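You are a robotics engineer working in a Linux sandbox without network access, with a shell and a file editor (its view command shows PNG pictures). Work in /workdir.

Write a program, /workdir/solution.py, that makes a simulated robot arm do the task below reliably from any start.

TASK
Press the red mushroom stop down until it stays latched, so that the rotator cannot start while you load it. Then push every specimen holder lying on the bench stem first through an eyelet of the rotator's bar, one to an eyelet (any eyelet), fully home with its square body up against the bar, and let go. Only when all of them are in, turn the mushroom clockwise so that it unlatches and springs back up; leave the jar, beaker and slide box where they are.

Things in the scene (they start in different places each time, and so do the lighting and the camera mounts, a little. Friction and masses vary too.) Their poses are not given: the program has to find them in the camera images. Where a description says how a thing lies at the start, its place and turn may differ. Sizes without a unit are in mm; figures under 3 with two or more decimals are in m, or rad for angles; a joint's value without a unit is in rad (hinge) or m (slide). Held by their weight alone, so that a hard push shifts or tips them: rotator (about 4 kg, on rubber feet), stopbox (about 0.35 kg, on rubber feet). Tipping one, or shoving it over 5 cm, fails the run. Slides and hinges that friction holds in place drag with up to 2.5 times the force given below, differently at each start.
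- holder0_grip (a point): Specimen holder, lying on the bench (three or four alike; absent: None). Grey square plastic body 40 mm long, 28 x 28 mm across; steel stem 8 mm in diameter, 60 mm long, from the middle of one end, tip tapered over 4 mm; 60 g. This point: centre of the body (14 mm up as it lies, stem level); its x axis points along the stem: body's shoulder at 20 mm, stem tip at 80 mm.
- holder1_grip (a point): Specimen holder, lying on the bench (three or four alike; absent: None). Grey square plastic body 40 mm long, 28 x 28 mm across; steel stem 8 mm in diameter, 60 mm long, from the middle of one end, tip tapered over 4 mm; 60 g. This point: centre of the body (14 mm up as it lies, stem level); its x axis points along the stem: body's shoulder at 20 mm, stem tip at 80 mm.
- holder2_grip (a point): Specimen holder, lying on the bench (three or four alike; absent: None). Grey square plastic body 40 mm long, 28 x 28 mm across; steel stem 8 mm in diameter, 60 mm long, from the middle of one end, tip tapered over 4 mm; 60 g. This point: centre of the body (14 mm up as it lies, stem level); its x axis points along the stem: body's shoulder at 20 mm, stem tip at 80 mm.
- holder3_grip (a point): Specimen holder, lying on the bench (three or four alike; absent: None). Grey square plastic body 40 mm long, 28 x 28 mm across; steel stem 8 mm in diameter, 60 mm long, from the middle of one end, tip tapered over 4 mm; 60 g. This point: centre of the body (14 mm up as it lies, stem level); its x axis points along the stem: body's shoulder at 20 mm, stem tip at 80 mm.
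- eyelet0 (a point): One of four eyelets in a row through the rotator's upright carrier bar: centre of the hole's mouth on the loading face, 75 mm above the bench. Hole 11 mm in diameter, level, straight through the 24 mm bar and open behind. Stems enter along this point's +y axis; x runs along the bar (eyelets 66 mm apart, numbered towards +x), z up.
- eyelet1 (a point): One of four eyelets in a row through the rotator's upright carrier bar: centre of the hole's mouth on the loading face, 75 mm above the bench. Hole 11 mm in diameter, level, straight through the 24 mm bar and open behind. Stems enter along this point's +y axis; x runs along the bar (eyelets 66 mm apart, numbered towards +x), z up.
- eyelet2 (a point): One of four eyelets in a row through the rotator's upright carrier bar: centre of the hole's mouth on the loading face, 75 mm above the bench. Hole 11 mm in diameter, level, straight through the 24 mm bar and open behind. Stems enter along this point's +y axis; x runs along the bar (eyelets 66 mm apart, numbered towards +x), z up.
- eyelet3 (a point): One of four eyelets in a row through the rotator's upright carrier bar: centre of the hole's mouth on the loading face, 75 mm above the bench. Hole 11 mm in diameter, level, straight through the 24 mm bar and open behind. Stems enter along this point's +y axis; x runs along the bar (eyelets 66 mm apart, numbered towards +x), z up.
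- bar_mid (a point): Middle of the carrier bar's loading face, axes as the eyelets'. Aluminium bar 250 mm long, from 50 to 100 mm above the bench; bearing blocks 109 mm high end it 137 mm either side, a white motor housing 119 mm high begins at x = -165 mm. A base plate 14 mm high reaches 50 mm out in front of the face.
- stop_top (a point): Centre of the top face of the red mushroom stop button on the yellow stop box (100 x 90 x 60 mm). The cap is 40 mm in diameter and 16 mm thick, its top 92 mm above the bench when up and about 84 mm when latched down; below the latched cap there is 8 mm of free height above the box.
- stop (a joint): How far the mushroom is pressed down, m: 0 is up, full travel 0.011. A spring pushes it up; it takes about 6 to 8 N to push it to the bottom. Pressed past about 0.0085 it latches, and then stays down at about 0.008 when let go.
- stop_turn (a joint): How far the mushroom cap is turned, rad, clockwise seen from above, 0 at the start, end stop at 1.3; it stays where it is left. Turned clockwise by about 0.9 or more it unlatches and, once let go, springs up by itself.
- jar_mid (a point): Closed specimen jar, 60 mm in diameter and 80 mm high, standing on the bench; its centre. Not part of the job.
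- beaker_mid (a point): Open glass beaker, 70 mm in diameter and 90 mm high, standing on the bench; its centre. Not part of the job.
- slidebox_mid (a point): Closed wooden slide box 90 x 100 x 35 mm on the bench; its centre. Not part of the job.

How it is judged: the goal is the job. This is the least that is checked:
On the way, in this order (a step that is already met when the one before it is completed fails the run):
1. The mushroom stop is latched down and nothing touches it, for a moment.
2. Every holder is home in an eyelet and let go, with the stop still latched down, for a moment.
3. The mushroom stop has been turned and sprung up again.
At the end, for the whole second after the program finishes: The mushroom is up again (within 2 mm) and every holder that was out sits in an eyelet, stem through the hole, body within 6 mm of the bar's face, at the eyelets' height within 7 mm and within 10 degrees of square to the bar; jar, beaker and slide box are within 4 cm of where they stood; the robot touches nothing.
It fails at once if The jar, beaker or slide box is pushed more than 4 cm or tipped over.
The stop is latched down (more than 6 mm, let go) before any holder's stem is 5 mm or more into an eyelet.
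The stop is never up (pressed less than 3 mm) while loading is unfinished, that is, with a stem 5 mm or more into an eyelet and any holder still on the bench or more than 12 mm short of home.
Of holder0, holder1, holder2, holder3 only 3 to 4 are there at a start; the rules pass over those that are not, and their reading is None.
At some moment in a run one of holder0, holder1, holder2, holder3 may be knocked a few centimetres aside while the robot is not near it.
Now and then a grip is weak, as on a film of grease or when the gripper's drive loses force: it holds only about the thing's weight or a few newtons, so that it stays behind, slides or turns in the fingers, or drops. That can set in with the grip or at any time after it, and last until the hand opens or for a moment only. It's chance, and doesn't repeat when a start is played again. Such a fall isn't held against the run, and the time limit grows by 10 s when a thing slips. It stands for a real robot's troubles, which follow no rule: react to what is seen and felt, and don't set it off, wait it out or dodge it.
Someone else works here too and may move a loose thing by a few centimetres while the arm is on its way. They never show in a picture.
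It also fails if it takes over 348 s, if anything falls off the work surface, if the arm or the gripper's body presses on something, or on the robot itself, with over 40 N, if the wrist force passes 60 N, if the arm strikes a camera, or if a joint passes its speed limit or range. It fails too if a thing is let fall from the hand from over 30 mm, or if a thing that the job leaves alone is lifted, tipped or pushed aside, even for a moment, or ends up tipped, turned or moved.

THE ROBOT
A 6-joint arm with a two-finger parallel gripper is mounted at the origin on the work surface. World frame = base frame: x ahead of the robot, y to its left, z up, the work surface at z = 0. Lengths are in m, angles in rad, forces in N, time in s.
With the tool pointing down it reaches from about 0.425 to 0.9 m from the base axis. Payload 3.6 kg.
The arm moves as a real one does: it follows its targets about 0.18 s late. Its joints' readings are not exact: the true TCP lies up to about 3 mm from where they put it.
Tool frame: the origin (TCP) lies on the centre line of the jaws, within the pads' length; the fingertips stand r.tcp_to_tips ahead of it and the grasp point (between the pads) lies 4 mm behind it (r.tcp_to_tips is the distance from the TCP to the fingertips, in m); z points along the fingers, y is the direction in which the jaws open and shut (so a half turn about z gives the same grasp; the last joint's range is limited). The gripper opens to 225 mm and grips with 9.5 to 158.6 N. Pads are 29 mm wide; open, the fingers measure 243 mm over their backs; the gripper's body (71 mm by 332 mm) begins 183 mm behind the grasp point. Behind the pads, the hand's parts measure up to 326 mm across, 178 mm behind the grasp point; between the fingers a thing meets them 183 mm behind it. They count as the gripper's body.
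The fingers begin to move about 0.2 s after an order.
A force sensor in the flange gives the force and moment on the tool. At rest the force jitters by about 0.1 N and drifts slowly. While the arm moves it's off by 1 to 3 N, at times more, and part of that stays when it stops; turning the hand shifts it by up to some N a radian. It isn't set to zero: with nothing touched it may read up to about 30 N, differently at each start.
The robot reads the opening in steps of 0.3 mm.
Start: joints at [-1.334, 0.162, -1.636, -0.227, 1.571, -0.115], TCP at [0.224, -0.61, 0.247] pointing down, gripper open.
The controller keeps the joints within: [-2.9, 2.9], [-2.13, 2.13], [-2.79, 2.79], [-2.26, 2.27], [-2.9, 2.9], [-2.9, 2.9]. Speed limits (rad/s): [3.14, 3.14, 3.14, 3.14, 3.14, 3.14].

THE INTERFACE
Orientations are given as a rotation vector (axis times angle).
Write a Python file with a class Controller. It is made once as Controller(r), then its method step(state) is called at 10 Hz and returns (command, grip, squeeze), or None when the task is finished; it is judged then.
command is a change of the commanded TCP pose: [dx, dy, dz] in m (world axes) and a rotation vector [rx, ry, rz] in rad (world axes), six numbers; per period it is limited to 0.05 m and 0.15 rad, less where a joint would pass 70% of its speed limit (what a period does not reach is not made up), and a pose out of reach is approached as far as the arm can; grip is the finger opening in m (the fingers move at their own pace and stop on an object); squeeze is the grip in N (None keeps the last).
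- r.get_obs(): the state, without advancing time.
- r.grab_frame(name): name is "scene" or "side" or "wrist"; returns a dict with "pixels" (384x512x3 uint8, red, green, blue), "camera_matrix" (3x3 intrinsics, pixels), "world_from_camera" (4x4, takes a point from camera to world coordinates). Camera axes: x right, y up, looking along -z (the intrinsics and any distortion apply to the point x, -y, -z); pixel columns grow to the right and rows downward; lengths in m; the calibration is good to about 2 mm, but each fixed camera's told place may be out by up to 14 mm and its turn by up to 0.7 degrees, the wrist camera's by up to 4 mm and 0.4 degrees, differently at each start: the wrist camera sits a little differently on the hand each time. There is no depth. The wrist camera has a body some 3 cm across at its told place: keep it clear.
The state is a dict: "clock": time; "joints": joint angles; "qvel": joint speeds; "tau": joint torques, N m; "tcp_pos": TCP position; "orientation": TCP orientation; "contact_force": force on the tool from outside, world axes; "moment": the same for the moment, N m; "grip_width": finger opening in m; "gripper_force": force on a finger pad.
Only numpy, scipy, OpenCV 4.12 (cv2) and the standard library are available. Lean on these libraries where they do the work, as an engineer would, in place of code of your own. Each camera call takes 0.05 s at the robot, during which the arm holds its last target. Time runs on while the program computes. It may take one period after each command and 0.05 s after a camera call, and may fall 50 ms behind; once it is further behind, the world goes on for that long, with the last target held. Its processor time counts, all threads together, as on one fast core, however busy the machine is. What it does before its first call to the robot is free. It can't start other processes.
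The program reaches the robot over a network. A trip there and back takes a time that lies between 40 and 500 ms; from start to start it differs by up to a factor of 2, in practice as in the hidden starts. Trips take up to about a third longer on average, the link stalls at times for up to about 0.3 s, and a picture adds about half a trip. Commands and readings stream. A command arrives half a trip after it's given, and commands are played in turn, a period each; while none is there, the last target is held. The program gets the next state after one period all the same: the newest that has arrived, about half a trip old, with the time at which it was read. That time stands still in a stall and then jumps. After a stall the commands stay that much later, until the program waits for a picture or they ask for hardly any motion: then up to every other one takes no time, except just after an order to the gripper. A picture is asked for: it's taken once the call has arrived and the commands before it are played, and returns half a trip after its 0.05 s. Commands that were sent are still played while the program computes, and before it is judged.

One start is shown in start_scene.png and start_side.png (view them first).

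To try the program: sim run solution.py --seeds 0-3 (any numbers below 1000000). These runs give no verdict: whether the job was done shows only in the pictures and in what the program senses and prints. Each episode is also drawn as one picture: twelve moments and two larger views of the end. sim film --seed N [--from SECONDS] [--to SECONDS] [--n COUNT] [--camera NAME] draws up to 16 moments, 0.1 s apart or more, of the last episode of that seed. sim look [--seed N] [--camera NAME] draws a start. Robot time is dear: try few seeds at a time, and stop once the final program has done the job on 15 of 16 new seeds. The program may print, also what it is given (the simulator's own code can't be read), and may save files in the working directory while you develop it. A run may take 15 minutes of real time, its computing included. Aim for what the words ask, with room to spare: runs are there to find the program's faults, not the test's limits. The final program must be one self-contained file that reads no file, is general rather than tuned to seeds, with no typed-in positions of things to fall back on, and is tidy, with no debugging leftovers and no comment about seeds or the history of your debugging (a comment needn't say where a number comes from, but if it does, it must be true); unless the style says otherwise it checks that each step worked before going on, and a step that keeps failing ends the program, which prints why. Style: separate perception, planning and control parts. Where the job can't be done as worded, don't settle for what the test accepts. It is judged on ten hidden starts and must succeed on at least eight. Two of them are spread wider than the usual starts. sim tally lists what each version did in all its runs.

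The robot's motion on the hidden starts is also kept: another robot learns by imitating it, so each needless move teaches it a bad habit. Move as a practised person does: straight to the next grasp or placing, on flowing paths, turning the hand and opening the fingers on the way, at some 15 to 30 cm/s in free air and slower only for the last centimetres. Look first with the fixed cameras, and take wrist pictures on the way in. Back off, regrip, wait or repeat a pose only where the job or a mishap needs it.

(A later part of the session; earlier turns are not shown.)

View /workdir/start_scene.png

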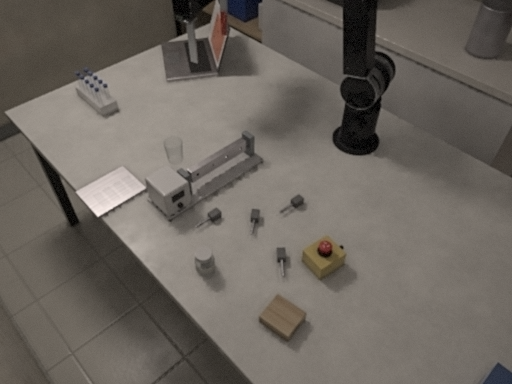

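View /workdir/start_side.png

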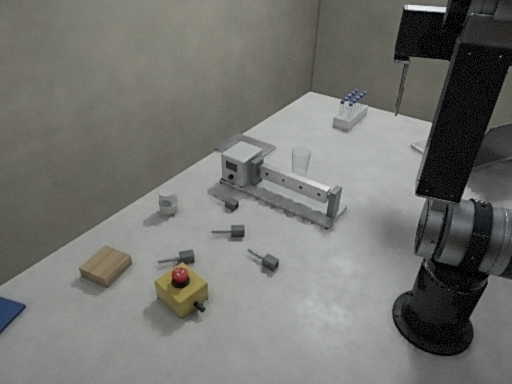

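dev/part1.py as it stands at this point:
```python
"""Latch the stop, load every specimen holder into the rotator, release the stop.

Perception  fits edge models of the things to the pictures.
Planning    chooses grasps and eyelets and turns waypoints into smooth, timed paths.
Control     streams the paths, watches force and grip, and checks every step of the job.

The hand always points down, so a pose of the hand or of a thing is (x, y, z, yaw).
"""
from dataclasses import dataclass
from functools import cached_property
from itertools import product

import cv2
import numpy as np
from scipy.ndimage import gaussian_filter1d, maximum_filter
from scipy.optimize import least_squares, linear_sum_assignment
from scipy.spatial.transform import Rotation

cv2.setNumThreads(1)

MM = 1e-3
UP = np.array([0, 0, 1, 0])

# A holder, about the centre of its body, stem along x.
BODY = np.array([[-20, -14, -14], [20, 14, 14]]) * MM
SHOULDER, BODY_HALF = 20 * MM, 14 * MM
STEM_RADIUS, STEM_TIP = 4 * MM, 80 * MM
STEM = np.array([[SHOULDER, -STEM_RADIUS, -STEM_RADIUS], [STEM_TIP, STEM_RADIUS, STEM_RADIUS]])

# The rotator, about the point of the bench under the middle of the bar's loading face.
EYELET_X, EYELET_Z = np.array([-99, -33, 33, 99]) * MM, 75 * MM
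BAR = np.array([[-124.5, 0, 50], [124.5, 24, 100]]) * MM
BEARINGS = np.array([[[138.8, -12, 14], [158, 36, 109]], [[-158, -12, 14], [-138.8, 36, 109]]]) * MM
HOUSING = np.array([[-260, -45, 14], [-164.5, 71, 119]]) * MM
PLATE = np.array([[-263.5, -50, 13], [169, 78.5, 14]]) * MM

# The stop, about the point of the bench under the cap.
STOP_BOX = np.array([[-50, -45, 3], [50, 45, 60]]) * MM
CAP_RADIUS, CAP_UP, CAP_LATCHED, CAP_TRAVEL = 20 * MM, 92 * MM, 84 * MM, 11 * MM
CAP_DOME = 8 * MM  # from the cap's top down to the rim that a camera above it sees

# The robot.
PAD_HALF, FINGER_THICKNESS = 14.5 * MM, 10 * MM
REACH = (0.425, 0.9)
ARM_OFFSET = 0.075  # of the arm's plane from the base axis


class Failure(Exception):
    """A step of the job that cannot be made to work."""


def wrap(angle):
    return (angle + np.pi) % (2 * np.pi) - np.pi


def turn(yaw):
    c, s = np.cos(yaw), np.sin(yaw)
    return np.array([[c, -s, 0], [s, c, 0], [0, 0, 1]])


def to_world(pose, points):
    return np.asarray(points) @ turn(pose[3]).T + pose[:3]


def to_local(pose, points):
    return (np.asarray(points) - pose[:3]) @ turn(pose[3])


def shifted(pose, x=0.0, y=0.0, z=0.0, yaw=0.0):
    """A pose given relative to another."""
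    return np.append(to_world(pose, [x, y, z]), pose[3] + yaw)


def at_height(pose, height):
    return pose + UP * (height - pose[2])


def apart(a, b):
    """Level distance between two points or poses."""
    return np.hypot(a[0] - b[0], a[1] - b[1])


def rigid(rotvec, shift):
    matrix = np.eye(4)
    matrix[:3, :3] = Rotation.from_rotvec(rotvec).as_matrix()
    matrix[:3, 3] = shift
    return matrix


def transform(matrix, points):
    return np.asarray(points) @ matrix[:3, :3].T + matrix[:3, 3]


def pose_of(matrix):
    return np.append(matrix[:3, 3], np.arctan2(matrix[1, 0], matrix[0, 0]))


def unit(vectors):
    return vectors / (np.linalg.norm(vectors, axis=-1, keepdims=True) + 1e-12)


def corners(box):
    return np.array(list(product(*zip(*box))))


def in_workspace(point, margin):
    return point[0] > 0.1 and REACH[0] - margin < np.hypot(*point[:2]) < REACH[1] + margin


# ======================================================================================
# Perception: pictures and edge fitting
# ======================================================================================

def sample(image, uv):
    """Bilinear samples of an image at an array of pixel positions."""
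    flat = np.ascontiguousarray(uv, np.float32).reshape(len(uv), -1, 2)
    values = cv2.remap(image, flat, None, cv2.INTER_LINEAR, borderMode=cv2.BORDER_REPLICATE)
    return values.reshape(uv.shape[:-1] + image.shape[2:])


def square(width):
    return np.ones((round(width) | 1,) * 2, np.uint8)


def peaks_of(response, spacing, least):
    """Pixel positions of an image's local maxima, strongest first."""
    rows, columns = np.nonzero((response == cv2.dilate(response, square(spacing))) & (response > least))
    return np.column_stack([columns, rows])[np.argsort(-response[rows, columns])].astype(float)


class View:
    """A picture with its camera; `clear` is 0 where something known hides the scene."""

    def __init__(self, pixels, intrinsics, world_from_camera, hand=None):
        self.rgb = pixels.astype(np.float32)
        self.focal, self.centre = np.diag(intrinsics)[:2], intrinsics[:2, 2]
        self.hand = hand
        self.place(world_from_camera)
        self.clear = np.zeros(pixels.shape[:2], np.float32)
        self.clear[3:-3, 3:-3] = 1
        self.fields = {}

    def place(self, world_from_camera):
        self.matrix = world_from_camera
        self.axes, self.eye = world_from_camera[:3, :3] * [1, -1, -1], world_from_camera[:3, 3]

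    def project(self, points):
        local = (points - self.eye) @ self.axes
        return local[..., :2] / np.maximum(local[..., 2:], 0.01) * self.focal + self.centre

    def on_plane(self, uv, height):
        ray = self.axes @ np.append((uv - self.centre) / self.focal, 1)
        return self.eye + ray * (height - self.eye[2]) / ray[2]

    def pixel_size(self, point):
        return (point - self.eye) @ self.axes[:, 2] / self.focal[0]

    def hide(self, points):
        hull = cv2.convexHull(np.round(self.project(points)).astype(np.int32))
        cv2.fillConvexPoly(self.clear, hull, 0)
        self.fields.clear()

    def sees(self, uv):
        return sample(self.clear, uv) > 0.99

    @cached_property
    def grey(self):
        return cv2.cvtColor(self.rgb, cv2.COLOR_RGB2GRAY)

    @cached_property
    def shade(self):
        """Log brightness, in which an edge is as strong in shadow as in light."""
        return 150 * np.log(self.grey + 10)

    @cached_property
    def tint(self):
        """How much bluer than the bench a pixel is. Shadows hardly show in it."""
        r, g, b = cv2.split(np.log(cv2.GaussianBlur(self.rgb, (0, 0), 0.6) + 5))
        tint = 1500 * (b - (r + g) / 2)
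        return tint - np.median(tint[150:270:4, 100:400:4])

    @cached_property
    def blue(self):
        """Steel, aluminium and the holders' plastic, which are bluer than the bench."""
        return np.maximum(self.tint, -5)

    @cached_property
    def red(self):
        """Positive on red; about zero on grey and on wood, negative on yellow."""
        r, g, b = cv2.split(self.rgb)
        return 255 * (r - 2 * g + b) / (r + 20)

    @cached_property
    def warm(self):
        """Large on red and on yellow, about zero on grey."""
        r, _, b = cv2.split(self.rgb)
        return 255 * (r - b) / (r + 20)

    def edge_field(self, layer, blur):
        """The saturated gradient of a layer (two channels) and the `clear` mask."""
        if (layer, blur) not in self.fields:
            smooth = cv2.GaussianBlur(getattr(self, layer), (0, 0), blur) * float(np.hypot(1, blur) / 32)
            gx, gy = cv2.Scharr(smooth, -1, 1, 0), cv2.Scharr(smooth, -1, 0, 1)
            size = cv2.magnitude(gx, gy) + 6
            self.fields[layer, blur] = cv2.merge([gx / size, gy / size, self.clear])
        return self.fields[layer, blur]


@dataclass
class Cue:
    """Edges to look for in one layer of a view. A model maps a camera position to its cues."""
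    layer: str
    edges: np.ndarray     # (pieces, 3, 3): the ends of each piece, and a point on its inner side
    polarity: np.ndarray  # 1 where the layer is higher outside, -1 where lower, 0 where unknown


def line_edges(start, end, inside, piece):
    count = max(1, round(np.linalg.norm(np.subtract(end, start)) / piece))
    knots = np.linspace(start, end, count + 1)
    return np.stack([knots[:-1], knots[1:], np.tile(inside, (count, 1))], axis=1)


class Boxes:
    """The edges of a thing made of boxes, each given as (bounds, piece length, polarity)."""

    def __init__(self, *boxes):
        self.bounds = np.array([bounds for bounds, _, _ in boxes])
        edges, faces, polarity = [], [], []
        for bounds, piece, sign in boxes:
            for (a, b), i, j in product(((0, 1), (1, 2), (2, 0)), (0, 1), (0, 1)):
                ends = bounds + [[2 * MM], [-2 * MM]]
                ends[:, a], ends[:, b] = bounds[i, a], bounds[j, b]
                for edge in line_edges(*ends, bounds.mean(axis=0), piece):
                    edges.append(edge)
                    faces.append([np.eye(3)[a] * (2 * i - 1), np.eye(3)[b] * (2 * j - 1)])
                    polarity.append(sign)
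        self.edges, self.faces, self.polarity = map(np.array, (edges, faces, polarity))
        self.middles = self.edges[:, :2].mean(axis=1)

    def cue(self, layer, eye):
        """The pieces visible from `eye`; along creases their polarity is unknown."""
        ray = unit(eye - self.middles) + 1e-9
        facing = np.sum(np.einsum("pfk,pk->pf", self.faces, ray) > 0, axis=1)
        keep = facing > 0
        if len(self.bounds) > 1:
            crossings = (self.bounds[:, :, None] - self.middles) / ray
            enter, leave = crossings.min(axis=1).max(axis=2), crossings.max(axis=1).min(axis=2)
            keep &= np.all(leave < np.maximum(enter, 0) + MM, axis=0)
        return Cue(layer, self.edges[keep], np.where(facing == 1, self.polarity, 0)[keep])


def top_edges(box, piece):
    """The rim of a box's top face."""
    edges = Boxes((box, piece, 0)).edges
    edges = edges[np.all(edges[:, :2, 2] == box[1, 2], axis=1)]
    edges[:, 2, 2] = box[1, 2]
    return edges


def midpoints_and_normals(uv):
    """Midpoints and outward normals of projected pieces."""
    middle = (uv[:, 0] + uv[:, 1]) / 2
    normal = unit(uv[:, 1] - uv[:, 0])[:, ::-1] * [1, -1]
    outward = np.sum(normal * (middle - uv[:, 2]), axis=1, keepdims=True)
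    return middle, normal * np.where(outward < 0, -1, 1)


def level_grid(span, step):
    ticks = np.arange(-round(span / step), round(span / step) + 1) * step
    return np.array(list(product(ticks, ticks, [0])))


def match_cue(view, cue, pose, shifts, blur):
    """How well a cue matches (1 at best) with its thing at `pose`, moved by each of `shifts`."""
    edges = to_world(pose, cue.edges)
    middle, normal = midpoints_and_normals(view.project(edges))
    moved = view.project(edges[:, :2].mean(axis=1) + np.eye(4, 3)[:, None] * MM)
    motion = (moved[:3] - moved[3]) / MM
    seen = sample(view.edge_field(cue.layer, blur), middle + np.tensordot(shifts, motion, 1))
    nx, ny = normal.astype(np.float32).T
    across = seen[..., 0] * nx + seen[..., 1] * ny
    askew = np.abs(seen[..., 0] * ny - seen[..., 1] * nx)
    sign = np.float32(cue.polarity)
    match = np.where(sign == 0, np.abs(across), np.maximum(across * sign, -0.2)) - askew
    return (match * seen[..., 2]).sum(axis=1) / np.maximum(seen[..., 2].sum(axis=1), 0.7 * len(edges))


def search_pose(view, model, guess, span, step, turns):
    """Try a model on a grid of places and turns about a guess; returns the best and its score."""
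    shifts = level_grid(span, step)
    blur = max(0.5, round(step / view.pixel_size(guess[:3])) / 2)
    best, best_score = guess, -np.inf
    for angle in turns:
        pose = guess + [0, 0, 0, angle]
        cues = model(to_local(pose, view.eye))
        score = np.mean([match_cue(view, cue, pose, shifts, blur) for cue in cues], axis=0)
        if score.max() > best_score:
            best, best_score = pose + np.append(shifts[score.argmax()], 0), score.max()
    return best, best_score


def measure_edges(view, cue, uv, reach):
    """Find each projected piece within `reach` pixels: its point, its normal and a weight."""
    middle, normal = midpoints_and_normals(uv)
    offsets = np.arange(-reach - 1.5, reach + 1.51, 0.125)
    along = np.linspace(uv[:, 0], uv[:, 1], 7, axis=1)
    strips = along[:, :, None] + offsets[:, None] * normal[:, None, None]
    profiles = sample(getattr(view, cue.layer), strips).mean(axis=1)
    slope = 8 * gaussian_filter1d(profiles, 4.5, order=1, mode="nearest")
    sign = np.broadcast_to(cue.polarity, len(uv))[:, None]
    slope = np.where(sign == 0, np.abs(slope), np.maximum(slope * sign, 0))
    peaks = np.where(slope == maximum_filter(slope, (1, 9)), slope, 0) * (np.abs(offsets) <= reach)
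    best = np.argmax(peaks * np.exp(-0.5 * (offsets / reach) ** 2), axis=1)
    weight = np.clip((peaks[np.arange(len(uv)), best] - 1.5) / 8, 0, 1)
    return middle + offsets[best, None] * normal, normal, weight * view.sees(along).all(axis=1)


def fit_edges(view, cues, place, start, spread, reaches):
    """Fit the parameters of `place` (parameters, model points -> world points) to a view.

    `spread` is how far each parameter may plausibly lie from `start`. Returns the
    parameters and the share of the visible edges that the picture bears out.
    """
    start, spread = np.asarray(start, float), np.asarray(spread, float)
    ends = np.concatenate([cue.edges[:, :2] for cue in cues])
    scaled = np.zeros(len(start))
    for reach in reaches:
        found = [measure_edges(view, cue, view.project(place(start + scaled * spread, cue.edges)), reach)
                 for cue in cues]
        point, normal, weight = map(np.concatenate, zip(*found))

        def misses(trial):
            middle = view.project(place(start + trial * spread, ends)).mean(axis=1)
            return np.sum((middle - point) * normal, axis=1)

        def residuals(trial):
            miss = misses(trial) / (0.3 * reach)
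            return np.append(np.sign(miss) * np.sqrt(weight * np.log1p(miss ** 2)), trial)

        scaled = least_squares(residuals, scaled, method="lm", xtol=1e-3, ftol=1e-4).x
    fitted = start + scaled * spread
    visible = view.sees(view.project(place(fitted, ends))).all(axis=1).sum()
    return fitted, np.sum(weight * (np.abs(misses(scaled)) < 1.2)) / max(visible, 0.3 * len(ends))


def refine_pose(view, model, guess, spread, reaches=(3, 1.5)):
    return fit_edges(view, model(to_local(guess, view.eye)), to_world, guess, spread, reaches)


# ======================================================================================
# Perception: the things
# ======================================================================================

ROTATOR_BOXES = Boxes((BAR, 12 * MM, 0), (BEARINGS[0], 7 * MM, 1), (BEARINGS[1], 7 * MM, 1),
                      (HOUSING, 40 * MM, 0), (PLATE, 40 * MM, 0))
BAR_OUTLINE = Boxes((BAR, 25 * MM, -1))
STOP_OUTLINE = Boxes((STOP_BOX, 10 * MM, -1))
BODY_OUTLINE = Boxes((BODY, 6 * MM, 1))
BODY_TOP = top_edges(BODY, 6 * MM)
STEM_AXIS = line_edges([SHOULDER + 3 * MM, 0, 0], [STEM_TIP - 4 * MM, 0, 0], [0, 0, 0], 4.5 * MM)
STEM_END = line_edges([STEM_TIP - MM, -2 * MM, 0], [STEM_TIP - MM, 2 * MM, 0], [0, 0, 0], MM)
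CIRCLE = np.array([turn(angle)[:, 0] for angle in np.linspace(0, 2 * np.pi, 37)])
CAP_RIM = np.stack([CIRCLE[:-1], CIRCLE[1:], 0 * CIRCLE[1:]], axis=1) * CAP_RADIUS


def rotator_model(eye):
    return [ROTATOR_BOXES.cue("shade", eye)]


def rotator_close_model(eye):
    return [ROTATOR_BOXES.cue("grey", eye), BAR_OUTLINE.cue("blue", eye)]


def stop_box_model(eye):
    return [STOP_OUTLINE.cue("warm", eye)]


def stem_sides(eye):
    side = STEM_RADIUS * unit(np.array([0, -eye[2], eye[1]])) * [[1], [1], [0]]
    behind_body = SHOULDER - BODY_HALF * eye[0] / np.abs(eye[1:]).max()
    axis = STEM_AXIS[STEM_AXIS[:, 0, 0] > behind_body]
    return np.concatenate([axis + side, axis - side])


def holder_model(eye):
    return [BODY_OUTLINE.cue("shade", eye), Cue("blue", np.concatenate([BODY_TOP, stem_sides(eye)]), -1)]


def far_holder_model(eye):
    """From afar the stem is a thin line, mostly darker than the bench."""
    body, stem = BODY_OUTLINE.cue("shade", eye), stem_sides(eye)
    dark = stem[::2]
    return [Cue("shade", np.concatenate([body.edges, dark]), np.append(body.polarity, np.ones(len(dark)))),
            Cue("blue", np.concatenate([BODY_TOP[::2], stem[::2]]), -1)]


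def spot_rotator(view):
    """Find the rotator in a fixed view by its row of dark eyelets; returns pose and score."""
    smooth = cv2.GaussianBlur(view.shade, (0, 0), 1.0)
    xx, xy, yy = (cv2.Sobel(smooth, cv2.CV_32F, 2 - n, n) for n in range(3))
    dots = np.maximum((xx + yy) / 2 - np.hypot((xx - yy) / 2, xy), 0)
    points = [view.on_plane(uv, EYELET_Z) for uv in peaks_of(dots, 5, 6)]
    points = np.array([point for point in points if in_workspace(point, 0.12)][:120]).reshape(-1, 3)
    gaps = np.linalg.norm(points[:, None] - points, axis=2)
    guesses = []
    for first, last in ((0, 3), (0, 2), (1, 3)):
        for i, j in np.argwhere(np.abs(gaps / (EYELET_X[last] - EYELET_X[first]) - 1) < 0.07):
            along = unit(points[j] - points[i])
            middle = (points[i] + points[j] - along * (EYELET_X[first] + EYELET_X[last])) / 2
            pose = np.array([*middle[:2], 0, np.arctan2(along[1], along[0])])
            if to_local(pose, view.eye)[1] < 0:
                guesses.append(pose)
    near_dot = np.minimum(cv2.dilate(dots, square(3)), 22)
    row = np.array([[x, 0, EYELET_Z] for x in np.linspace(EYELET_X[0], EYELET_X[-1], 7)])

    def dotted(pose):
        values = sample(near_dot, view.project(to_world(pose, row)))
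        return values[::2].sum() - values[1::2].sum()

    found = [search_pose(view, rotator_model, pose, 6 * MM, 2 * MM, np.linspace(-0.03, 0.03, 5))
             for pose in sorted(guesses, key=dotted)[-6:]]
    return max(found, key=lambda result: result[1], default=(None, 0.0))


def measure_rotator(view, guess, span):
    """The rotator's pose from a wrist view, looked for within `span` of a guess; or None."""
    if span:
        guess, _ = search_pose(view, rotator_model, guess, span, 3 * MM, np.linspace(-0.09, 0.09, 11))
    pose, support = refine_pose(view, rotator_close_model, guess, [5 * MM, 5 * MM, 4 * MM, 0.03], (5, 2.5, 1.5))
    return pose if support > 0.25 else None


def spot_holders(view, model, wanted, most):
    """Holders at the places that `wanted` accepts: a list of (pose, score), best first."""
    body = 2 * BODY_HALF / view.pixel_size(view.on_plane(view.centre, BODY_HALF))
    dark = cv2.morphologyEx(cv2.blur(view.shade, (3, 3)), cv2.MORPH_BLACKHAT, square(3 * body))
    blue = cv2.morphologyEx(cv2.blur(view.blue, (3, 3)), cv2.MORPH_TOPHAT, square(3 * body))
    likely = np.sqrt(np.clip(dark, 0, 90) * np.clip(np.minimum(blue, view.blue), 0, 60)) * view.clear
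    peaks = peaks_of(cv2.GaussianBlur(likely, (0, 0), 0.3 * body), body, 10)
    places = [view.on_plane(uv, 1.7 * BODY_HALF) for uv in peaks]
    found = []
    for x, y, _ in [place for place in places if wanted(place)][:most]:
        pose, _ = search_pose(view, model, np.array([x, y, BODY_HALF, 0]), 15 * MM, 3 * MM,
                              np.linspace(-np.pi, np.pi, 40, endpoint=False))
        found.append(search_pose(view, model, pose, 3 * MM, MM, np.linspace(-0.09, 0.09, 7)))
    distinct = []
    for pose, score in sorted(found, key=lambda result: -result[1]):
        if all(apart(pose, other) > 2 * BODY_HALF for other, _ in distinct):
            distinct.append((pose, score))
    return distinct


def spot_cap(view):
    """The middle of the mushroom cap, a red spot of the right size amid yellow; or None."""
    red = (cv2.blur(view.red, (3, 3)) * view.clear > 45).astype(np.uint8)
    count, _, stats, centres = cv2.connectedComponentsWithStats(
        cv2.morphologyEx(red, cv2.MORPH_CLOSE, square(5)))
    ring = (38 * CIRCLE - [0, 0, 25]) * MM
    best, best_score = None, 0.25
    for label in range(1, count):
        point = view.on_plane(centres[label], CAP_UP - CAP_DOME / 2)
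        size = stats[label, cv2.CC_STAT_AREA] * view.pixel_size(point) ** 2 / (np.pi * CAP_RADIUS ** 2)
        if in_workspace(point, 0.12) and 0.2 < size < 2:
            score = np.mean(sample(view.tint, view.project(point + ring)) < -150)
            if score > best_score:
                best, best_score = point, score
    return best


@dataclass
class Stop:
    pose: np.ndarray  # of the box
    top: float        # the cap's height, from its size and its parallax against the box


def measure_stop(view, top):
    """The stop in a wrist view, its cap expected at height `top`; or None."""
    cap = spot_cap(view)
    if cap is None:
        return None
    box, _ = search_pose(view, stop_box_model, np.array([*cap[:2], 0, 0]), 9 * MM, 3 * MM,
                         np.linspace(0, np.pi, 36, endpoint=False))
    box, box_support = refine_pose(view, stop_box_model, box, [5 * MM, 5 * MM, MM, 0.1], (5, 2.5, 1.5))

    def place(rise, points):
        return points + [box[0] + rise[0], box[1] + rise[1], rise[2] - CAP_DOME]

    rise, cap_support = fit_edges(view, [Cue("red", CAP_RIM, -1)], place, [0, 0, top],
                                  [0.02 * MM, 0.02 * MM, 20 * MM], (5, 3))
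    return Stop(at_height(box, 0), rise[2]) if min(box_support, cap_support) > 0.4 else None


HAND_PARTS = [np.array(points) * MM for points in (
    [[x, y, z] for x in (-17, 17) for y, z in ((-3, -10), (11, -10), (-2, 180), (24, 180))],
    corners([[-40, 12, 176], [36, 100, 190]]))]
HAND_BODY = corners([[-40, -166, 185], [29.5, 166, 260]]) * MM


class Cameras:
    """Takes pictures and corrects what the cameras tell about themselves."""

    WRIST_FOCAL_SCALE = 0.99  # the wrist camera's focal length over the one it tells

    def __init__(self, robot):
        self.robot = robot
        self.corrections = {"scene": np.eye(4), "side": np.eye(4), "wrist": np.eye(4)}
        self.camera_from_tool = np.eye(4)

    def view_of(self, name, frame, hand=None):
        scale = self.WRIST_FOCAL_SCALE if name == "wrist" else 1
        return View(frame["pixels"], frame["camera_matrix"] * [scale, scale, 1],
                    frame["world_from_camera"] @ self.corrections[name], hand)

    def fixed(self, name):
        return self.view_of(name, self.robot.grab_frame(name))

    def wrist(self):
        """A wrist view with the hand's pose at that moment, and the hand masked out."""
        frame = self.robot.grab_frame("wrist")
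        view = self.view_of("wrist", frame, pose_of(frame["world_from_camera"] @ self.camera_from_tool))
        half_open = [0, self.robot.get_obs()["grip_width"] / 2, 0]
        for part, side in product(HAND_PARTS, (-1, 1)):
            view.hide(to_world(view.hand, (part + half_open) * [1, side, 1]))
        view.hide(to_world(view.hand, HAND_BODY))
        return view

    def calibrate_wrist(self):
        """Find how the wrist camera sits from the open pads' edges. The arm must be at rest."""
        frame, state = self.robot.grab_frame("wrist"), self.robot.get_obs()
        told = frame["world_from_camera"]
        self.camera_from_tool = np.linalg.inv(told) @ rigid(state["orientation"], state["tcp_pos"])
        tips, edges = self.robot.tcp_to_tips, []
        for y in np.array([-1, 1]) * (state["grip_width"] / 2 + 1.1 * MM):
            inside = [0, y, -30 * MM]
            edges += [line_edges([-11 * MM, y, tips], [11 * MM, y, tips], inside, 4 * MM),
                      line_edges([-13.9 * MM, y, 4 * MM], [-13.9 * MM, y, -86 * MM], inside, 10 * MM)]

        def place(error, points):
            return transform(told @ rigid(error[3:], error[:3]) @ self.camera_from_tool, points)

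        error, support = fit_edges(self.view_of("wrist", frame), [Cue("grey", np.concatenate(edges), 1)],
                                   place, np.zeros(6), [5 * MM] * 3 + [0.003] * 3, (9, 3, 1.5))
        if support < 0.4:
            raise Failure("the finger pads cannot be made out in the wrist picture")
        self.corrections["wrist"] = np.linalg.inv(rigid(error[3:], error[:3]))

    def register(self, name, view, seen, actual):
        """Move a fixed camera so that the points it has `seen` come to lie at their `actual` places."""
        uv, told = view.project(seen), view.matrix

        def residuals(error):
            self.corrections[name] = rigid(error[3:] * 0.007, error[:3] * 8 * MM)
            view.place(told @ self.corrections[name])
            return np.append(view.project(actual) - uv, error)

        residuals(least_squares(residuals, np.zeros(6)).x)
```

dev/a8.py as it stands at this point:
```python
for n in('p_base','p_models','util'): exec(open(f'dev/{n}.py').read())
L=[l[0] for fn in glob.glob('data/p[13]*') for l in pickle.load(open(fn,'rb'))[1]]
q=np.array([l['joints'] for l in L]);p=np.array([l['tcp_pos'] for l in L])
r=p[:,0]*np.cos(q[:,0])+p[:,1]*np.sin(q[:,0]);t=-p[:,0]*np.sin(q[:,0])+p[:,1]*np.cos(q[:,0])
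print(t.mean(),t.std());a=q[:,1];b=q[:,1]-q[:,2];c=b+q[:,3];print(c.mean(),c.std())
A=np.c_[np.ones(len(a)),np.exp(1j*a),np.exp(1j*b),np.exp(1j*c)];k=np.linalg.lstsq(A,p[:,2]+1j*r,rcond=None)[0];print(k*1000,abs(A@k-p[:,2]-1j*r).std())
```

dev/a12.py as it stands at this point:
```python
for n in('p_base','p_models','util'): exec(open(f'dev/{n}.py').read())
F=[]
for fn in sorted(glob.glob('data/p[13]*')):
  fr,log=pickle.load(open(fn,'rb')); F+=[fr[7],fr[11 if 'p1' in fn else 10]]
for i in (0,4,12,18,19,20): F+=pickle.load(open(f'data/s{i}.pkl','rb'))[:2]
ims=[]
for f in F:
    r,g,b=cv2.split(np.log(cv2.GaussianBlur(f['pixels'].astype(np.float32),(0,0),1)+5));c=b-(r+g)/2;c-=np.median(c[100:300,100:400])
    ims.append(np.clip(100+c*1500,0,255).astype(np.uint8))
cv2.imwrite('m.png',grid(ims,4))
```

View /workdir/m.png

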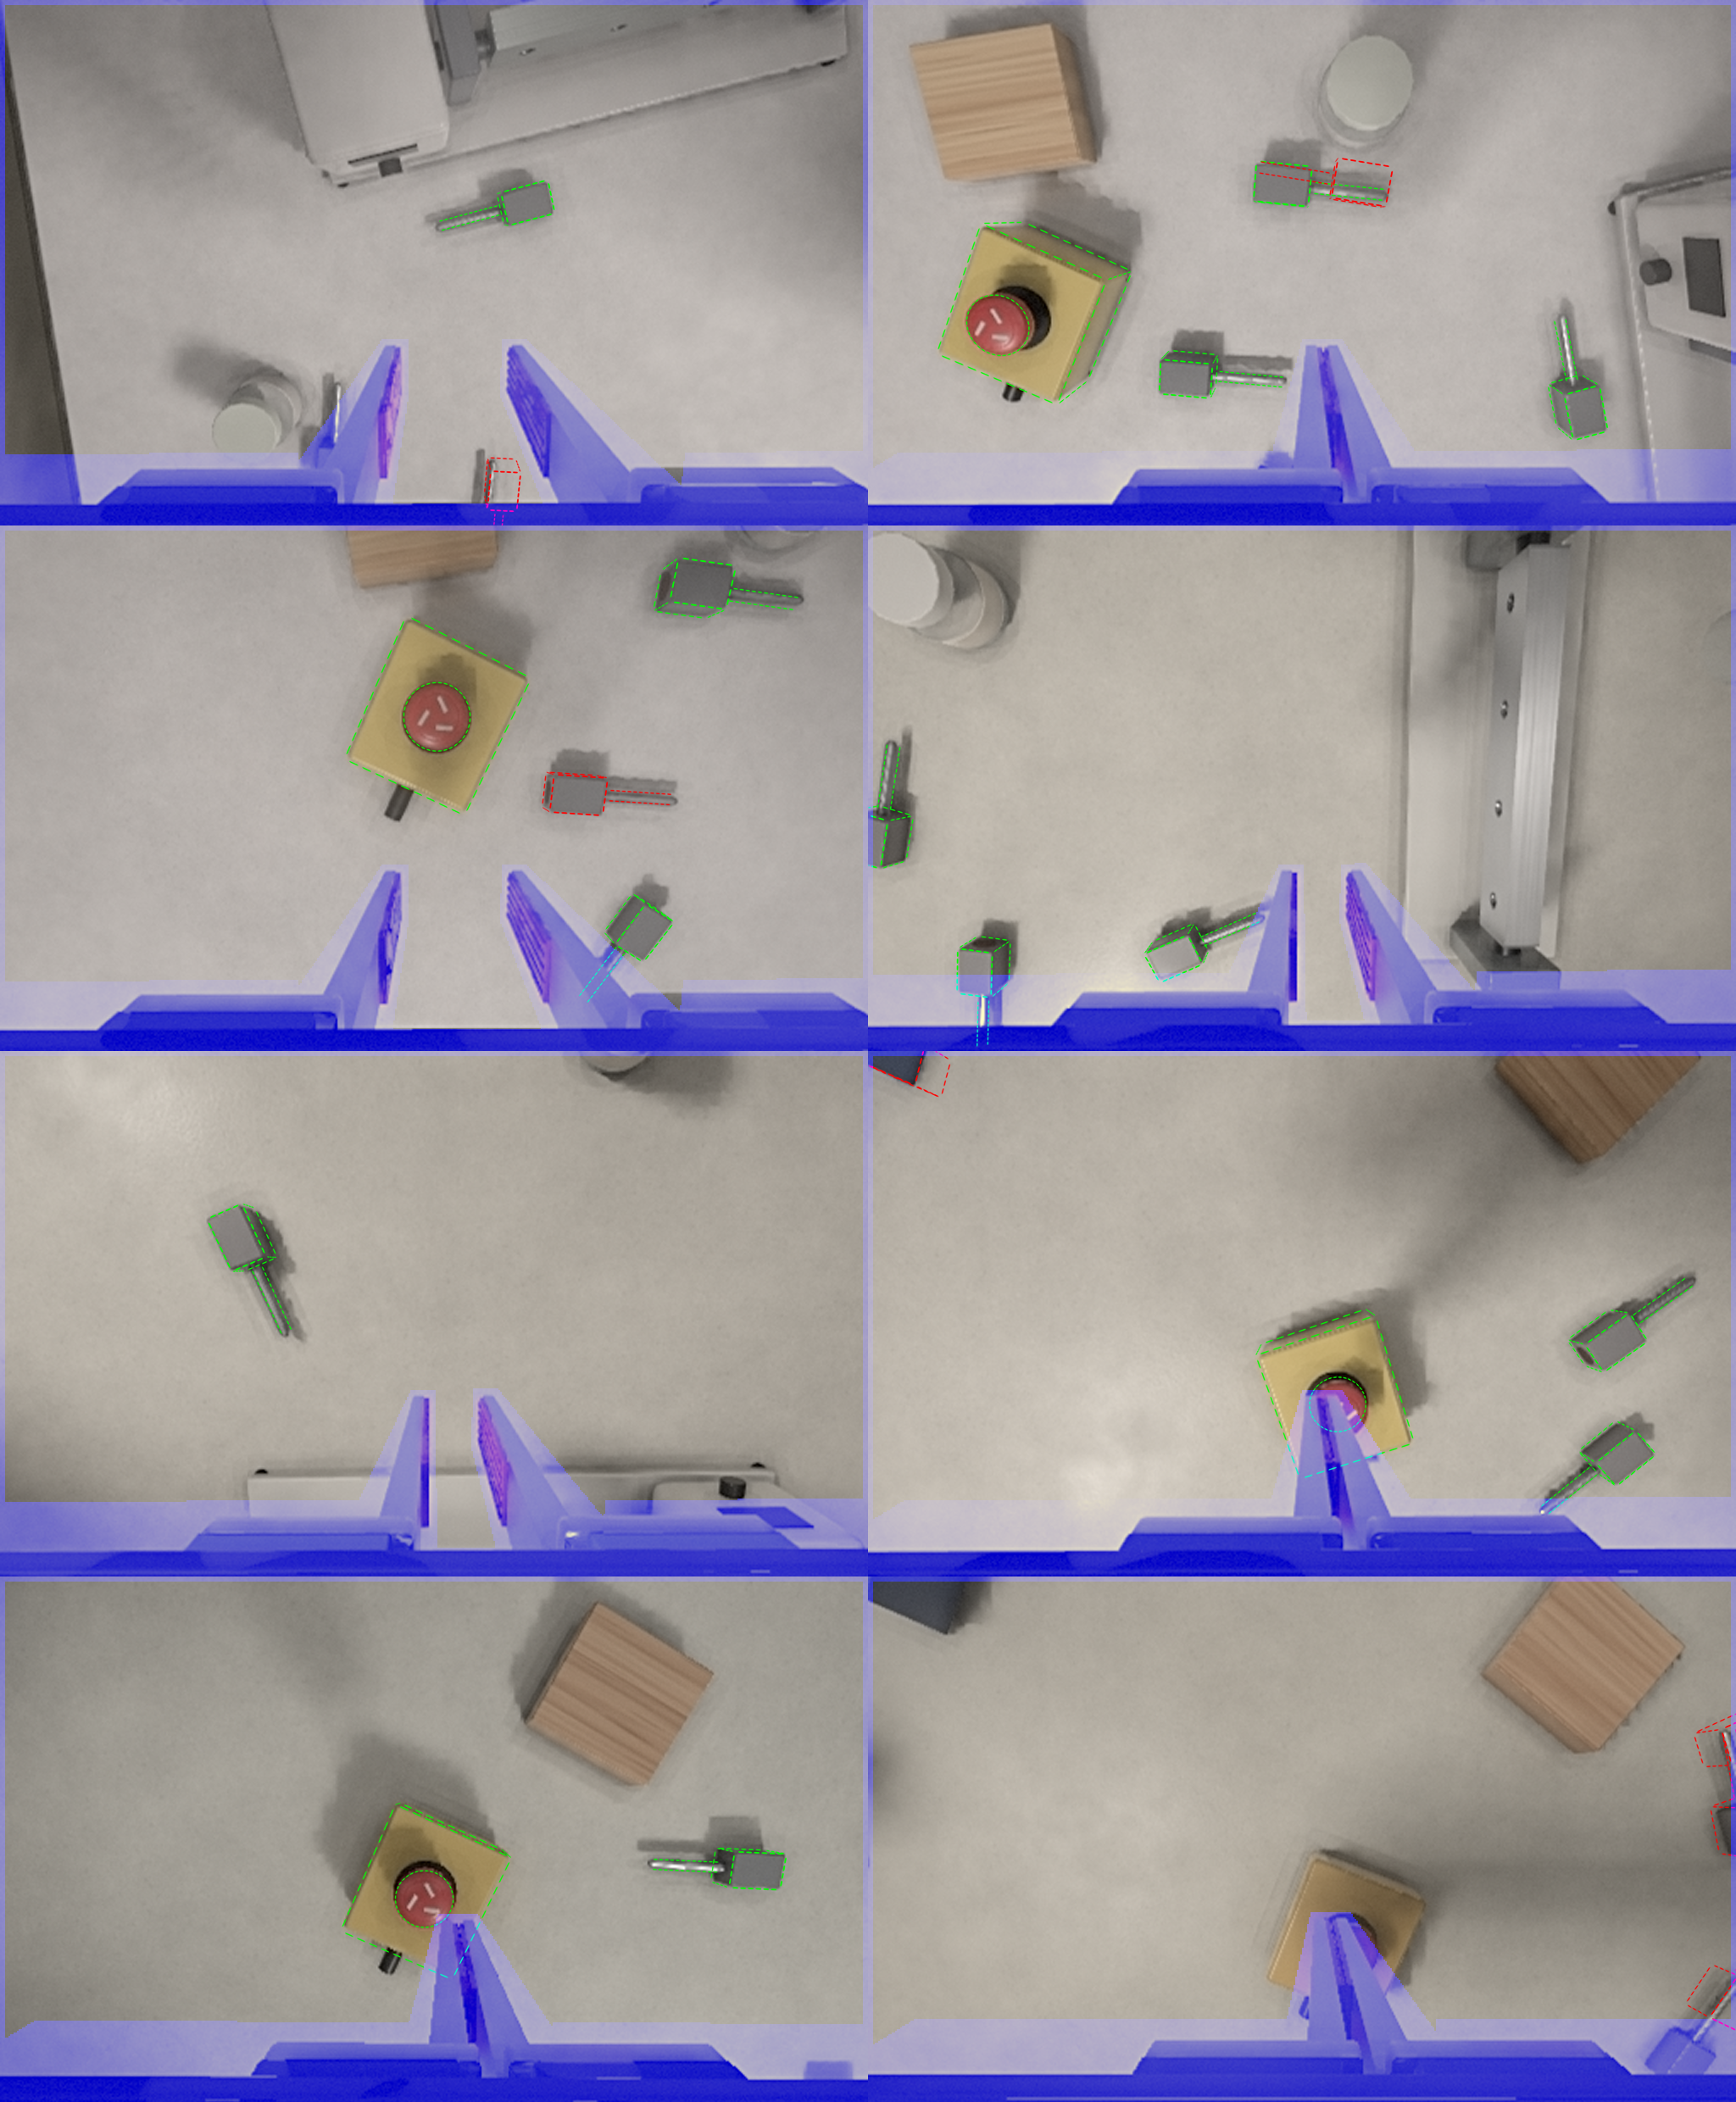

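```bash
cd /workdir; python3 - <<'E'
s=open('dev/part1.py').read()
s=s.replace("((-3, -10), (11, -10), (-2, 180), (24, 180))","((-2, -10), (11, -10), (0, 180), (19, 180))").replace("[[-40, 12, 176], [36, 100, 190]]","[[-40, 1, 176], [33, 52, 190]]")
s=s.replace("def stem_sides(eye):\n    side = STEM_RADIUS *","def stem_sides(eye, radius):\n    side = radius *")
s=s.replace("[BODY_TOP, stem_sides(eye)]","[BODY_TOP, stem_sides(eye, STEM_SHEEN)]")
s=s.replace("""    body, stem = BODY_OUTLINE.cue("shade", eye), stem_sides(eye)
    dark = stem[::2]
""","""    body, stem = BODY_OUTLINE.cue("shade", eye), stem_sides(eye, STEM_RADIUS)[::2]
""").replace("[body.edges, dark]","[body.edges, stem]").replace("len(dark))","len(stem))").replace("stem[::2]]","stem]")
s=s.replace("CIRCLE = np","STEM_SHEEN = 3 * MM  # half the stem's blue width: its flanks mirror the bench\nCIRCLE = np",1)
open('dev/part1.py','w').write(s)
E
cat > dev/b2.py <<'E'
for n in('part1','util'): exec(open(f'dev/{n}.py').read())
fr,log=pickle.load(open(sorted(glob.glob('data/p3*'))[2],'rb'));c,W=cams(fr)
rot=measure_rotator(W(fr[5]),spot_rotator(V(fr[1]))[0],.045);ims=[]
for i in (5,7,9):
    v=W(fr[i]);g,s0=search_pose(v,rotator_close_model,rot,.009,.001,np.linspace(-.01,.01,3));p,s=refine_pose(v,rotator_close_model,g,[5*MM,5*MM,4*MM,.03],(3,1.5));print(to_local(rot,p[:3])*1000,s0,s);b=big(v,3);show(b,v,rotator_model,p,3);ims.append(b[:600] if i==5 else b[300:900])
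cv2.imwrite('m.png',np.vstack(ims))
for i in range(24):
    fr=pickle.load(open(f'data/s{i}.pkl','rb'));c,W=cams(fr);vs=[V(f) for f in fr[:2]]
    R=[spot_rotator(v)[0] for v in vs];L=[np.vstack([to_world(p,[[-.15,0,.075],[.15,0,.075]]),spot_cap(v)]) for p,v in zip(R,vs)]
    for v,l in zip(vs,L): c.register('side',v,l,np.mean(L,0))
    print(i)
    for k,v in enumerate(vs):
        for p,s in spot_holders(v,far_holder_model,lambda q:in_workspace(q,.05) and to_local(R[0],q)[1]<-.04,6):
            if s<.12: continue
            w=vs[1-k];q,s2=search_pose(w,far_holder_model,p,.01,.002,[-.08,0,.08])
            d=[]
            for u,pp in((v,p),(w,q)):
                d+=[float(match_cue(u,cu,pp,np.zeros((1,3)),.5)[0]) for cu in far_holder_model(to_local(pp,u.eye))]
                d.append((np.median(sample(u.shade,u.project(to_world(pp,CIRCLE*.04))))-np.median(sample(u.shade,u.project(to_world(pp,CIRCLE*.008)))))/150)
            if s+s2<.52: print('   ',k,(p*1000).round(),round(float(s),2),round(float(s2),2),np.array(d))
E
OMP_NUM_THREADS=1 python3 dev/b2.py
```

View /workdir/m.png

```text
[10.85 -0.03 -0.48] 0.21203816 0.6022960111322139
[10.53 -1.64 -0.24] 0.28835756 0.7191340869859509
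[-3.   -1.13 -0.55] 0.19095862 0.4284201077525578
0
    0 [ 449.  843.   14. 1571.] 0.28 0.0 [0.34 0.22 0.05 0.   0.   0.  ]
1
    0 [468. 828.  14. -60.] 0.17 0.0 [ 0.24  0.1  -0.01  0.    0.    0.  ]
2
    0 [498.  47.  14. 688.] 0.16 0.3 [ 0.46 -0.13  0.5   0.49  0.1   0.43]
    0 [  416.   276.    14. -2985.] 0.16 0.2 [ 0.34 -0.03  0.49  0.33  0.08  0.41]
    0 [  425.   108.    14. -2670.] 0.15 0.16 [ 0.38 -0.07  0.44  0.27  0.04  0.43]
    0 [ 566.  153.   14. -785.] 0.13 0.31 [0.24 0.02 0.42 0.47 0.14 0.41]
    1 [ 574.  151.   14. -658.] 0.35 0.12 [0.52 0.17 0.41 0.24 0.01 0.43]
    1 [426. 278.  14. 127.] 0.31 0.14 [0.46 0.15 0.41 0.22 0.06 0.47]
    1 [505.  44.  14. 718.] 0.3 0.16 [ 0.49  0.12  0.42  0.41 -0.09  0.51]
    1 [430. 108.  14. 344.] 0.28 0.13 [ 0.39  0.17  0.42  0.35 -0.09  0.45]
3
    0 [479. 829.  14.  67.] 0.21 0.0 [0.3  0.12 0.07 0.   0.   0.  ]
    0 [ 460.  -98.   14. -815.] 0.18 0.18 [0.24 0.11 0.34 0.27 0.09 0.25]
4
    0 [ 455.  839.   14. 1541.] 0.29 0.0 [0.32 0.26 0.54 0.   0.   0.  ]
5
    0 [ 461.  831.   14. 1541.] 0.23 0.0 [ 0.25  0.21  0.53  0.    0.   -0.01]
    1 [ 437.  -72.   14. 1160.] 0.36 0.15 [0.4  0.32 0.44 0.23 0.08 0.65]
    1 [387. 251.  14. 314.] 0.13 0.01 [0.   0.25 0.05 0.02 0.   0.07]
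6
    0 [ 516.   40.   14. 1040.] 0.2 0.29 [0.22 0.19 0.3  0.33 0.24 0.32]
    1 [ 520.   43.   14. 1032.] 0.29 0.2 [0.34 0.24 0.35 0.24 0.16 0.31]
7
8
    0 [  487.   819.    14. -3112.] 0.31 0.0 [0.43 0.2  0.03 0.   0.   0.  ]
9
    0 [ 466.  -62.   14. 2109.] 0.2 0.3 [0.27 0.14 0.34 0.5  0.12 0.29]
    1 [ 465.  -53.   14. 1982.] 0.31 0.19 [0.46 0.16 0.29 0.25 0.13 0.36]
10
11
    0 [ 469.  824.   14. 1541.] 0.34 0.0 [0.43 0.25 0.59 0.   0.   0.  ]
    1 [ 549.  -78.   14. 1631.] 0.27 0.25 [0.29 0.24 0.35 0.24 0.26 0.54]
12
    0 [ 683. -137.   14.  725.] 0.24 0.28 [0.09 0.38 0.38 0.54 0.03 0.55]
    0 [  704.    76.    14. -2985.] 0.2 0.29 [0.29 0.11 0.42 0.47 0.11 0.77]
    0 [476. 829.  14. -30.] 0.17 0.0 [0.18 0.15 0.55 0.   0.   0.01]
    1 [  710.    79.    14. -3082.] 0.3 0.2 [0.48 0.11 0.7  0.31 0.1  0.41]
    1 [ 691. -137.   14.  718.] 0.28 0.23 [0.54 0.03 0.53 0.08 0.38 0.36]
13
    0 [ 465.  836.   14. 1541.] 0.3 0.0 [0.37 0.23 0.19 0.   0.   0.  ]
    0 [  661.   256.    14. -2580.] 0.26 0.22 [0.35 0.17 0.45 0.27 0.18 0.52]
    0 [ 501.  159.   14. 2760.] 0.24 0.26 [0.26 0.23 0.46 0.49 0.03 0.44]
    1 [ 503.  155.   14. -531.] 0.3 0.15 [0.46 0.14 0.44 0.24 0.06 0.46]
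14
    0 [  482.   123.    14. -2700.] 0.13 0.2 [ 0.24  0.01  0.35  0.4  -0.01  0.3 ]
    1 [  542.   140.    14. -2827.] 0.15 0.0 [ 0.1   0.21  0.2   0.11 -0.11  0.29]
    1 [  827.    61.    14. -2296.] 0.15 -0.06 [ 0.22  0.08  0.26 -0.11 -0.01  0.13]
15
    0 [ 573.  -17.   14. 2573.] 0.24 0.17 [0.38 0.09 0.49 0.19 0.15 0.6 ]
    0 [  413.   137.    14. -1541.] 0.23 0.27 [0.31 0.14 0.56 0.46 0.08 0.1 ]
    0 [ 591.  253.   14. 1698.] 0.19 0.24 [ 0.4  -0.02  0.5   0.44  0.04  0.57]
    1 [ 575.   -9.   14. 2386.] 0.3 0.18 [ 0.41  0.19  0.73  0.4  -0.03  0.48]
    1 [  414.   133.    14. -1444.] 0.3 0.22 [0.48 0.11 0.13 0.32 0.12 0.51]
    1 [  591.   251.    14. -1541.] 0.22 0.14 [0.35 0.09 0.45 0.26 0.01 0.51]
16
17
    0 [ 470.  836.   14. 1571.] 0.28 0.0 [0.38 0.19 0.08 0.   0.   0.  ]
18
    0 [  547.   -73.    14. -3015.] 0.25 0.26 [0.35 0.16 0.42 0.32 0.21 0.52]
19
    0 [469. 833.  14.  30.] 0.33 0.0 [0.43 0.22 0.06 0.   0.   0.  ]
    0 [ 706.  -89.   14. 2700.] 0.22 0.22 [0.2  0.24 0.01 0.37 0.07 0.33]
    1 [ 710.  -90.   14. 2543.] 0.25 0.2 [ 0.43  0.07  0.4   0.18  0.22 -0.01]
20
    0 [479. 829.  14.  97.] 0.31 0.0 [0.3  0.33 0.52 0.   0.   0.  ]
21
    0 [457. 835.  14. -30.] 0.3 0.0 [0.26 0.34 0.65 0.   0.   0.  ]
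    0 [ 470.   30.   14. 1317.] 0.2 0.3 [0.28 0.12 0.5  0.51 0.09 0.49]
    0 [ 495.  -82.   14. -942.] 0.15 0.22 [0.22 0.09 0.52 0.37 0.07 0.52]
    1 [ 500.  -89.   14. -718.] 0.35 0.15 [ 0.57  0.12  0.53  0.31 -0.02  0.51]
    1 [ 576.   97.   14. -695.] 0.32 0.2 [ 0.37  0.27  0.51  0.45 -0.06  0.53]
    1 [ 469.   31.   14. 1317.] 0.3 0.2 [0.39 0.21 0.55 0.24 0.15 0.5 ]
    1 [  758.    27.    14. -2139.] 0.13 -0.05 [ 0.32 -0.06  0.57 -0.03 -0.06  0.02]
22
    0 [465. 831.  14. -60.] 0.32 0.0 [0.44 0.19 0.5  0.   0.   0.01]
    0 [ 424.  184.   14. -688.] 0.19 0.29 [0.19 0.19 0.41 0.31 0.26 0.36]
    0 [  411.   -33.    14. -1287.] 0.19 0.26 [0.31 0.06 0.42 0.35 0.18 0.42]
23
    1 [ 524.  223.   14. -127.] 0.15 0.16 [ 0.06  0.25  0.11  0.34 -0.02  0.34]
    1 [  868.  -311.    14. -3142.] 0.14 0.02 [0.18 0.09 0.19 0.02 0.02 0.07]
```

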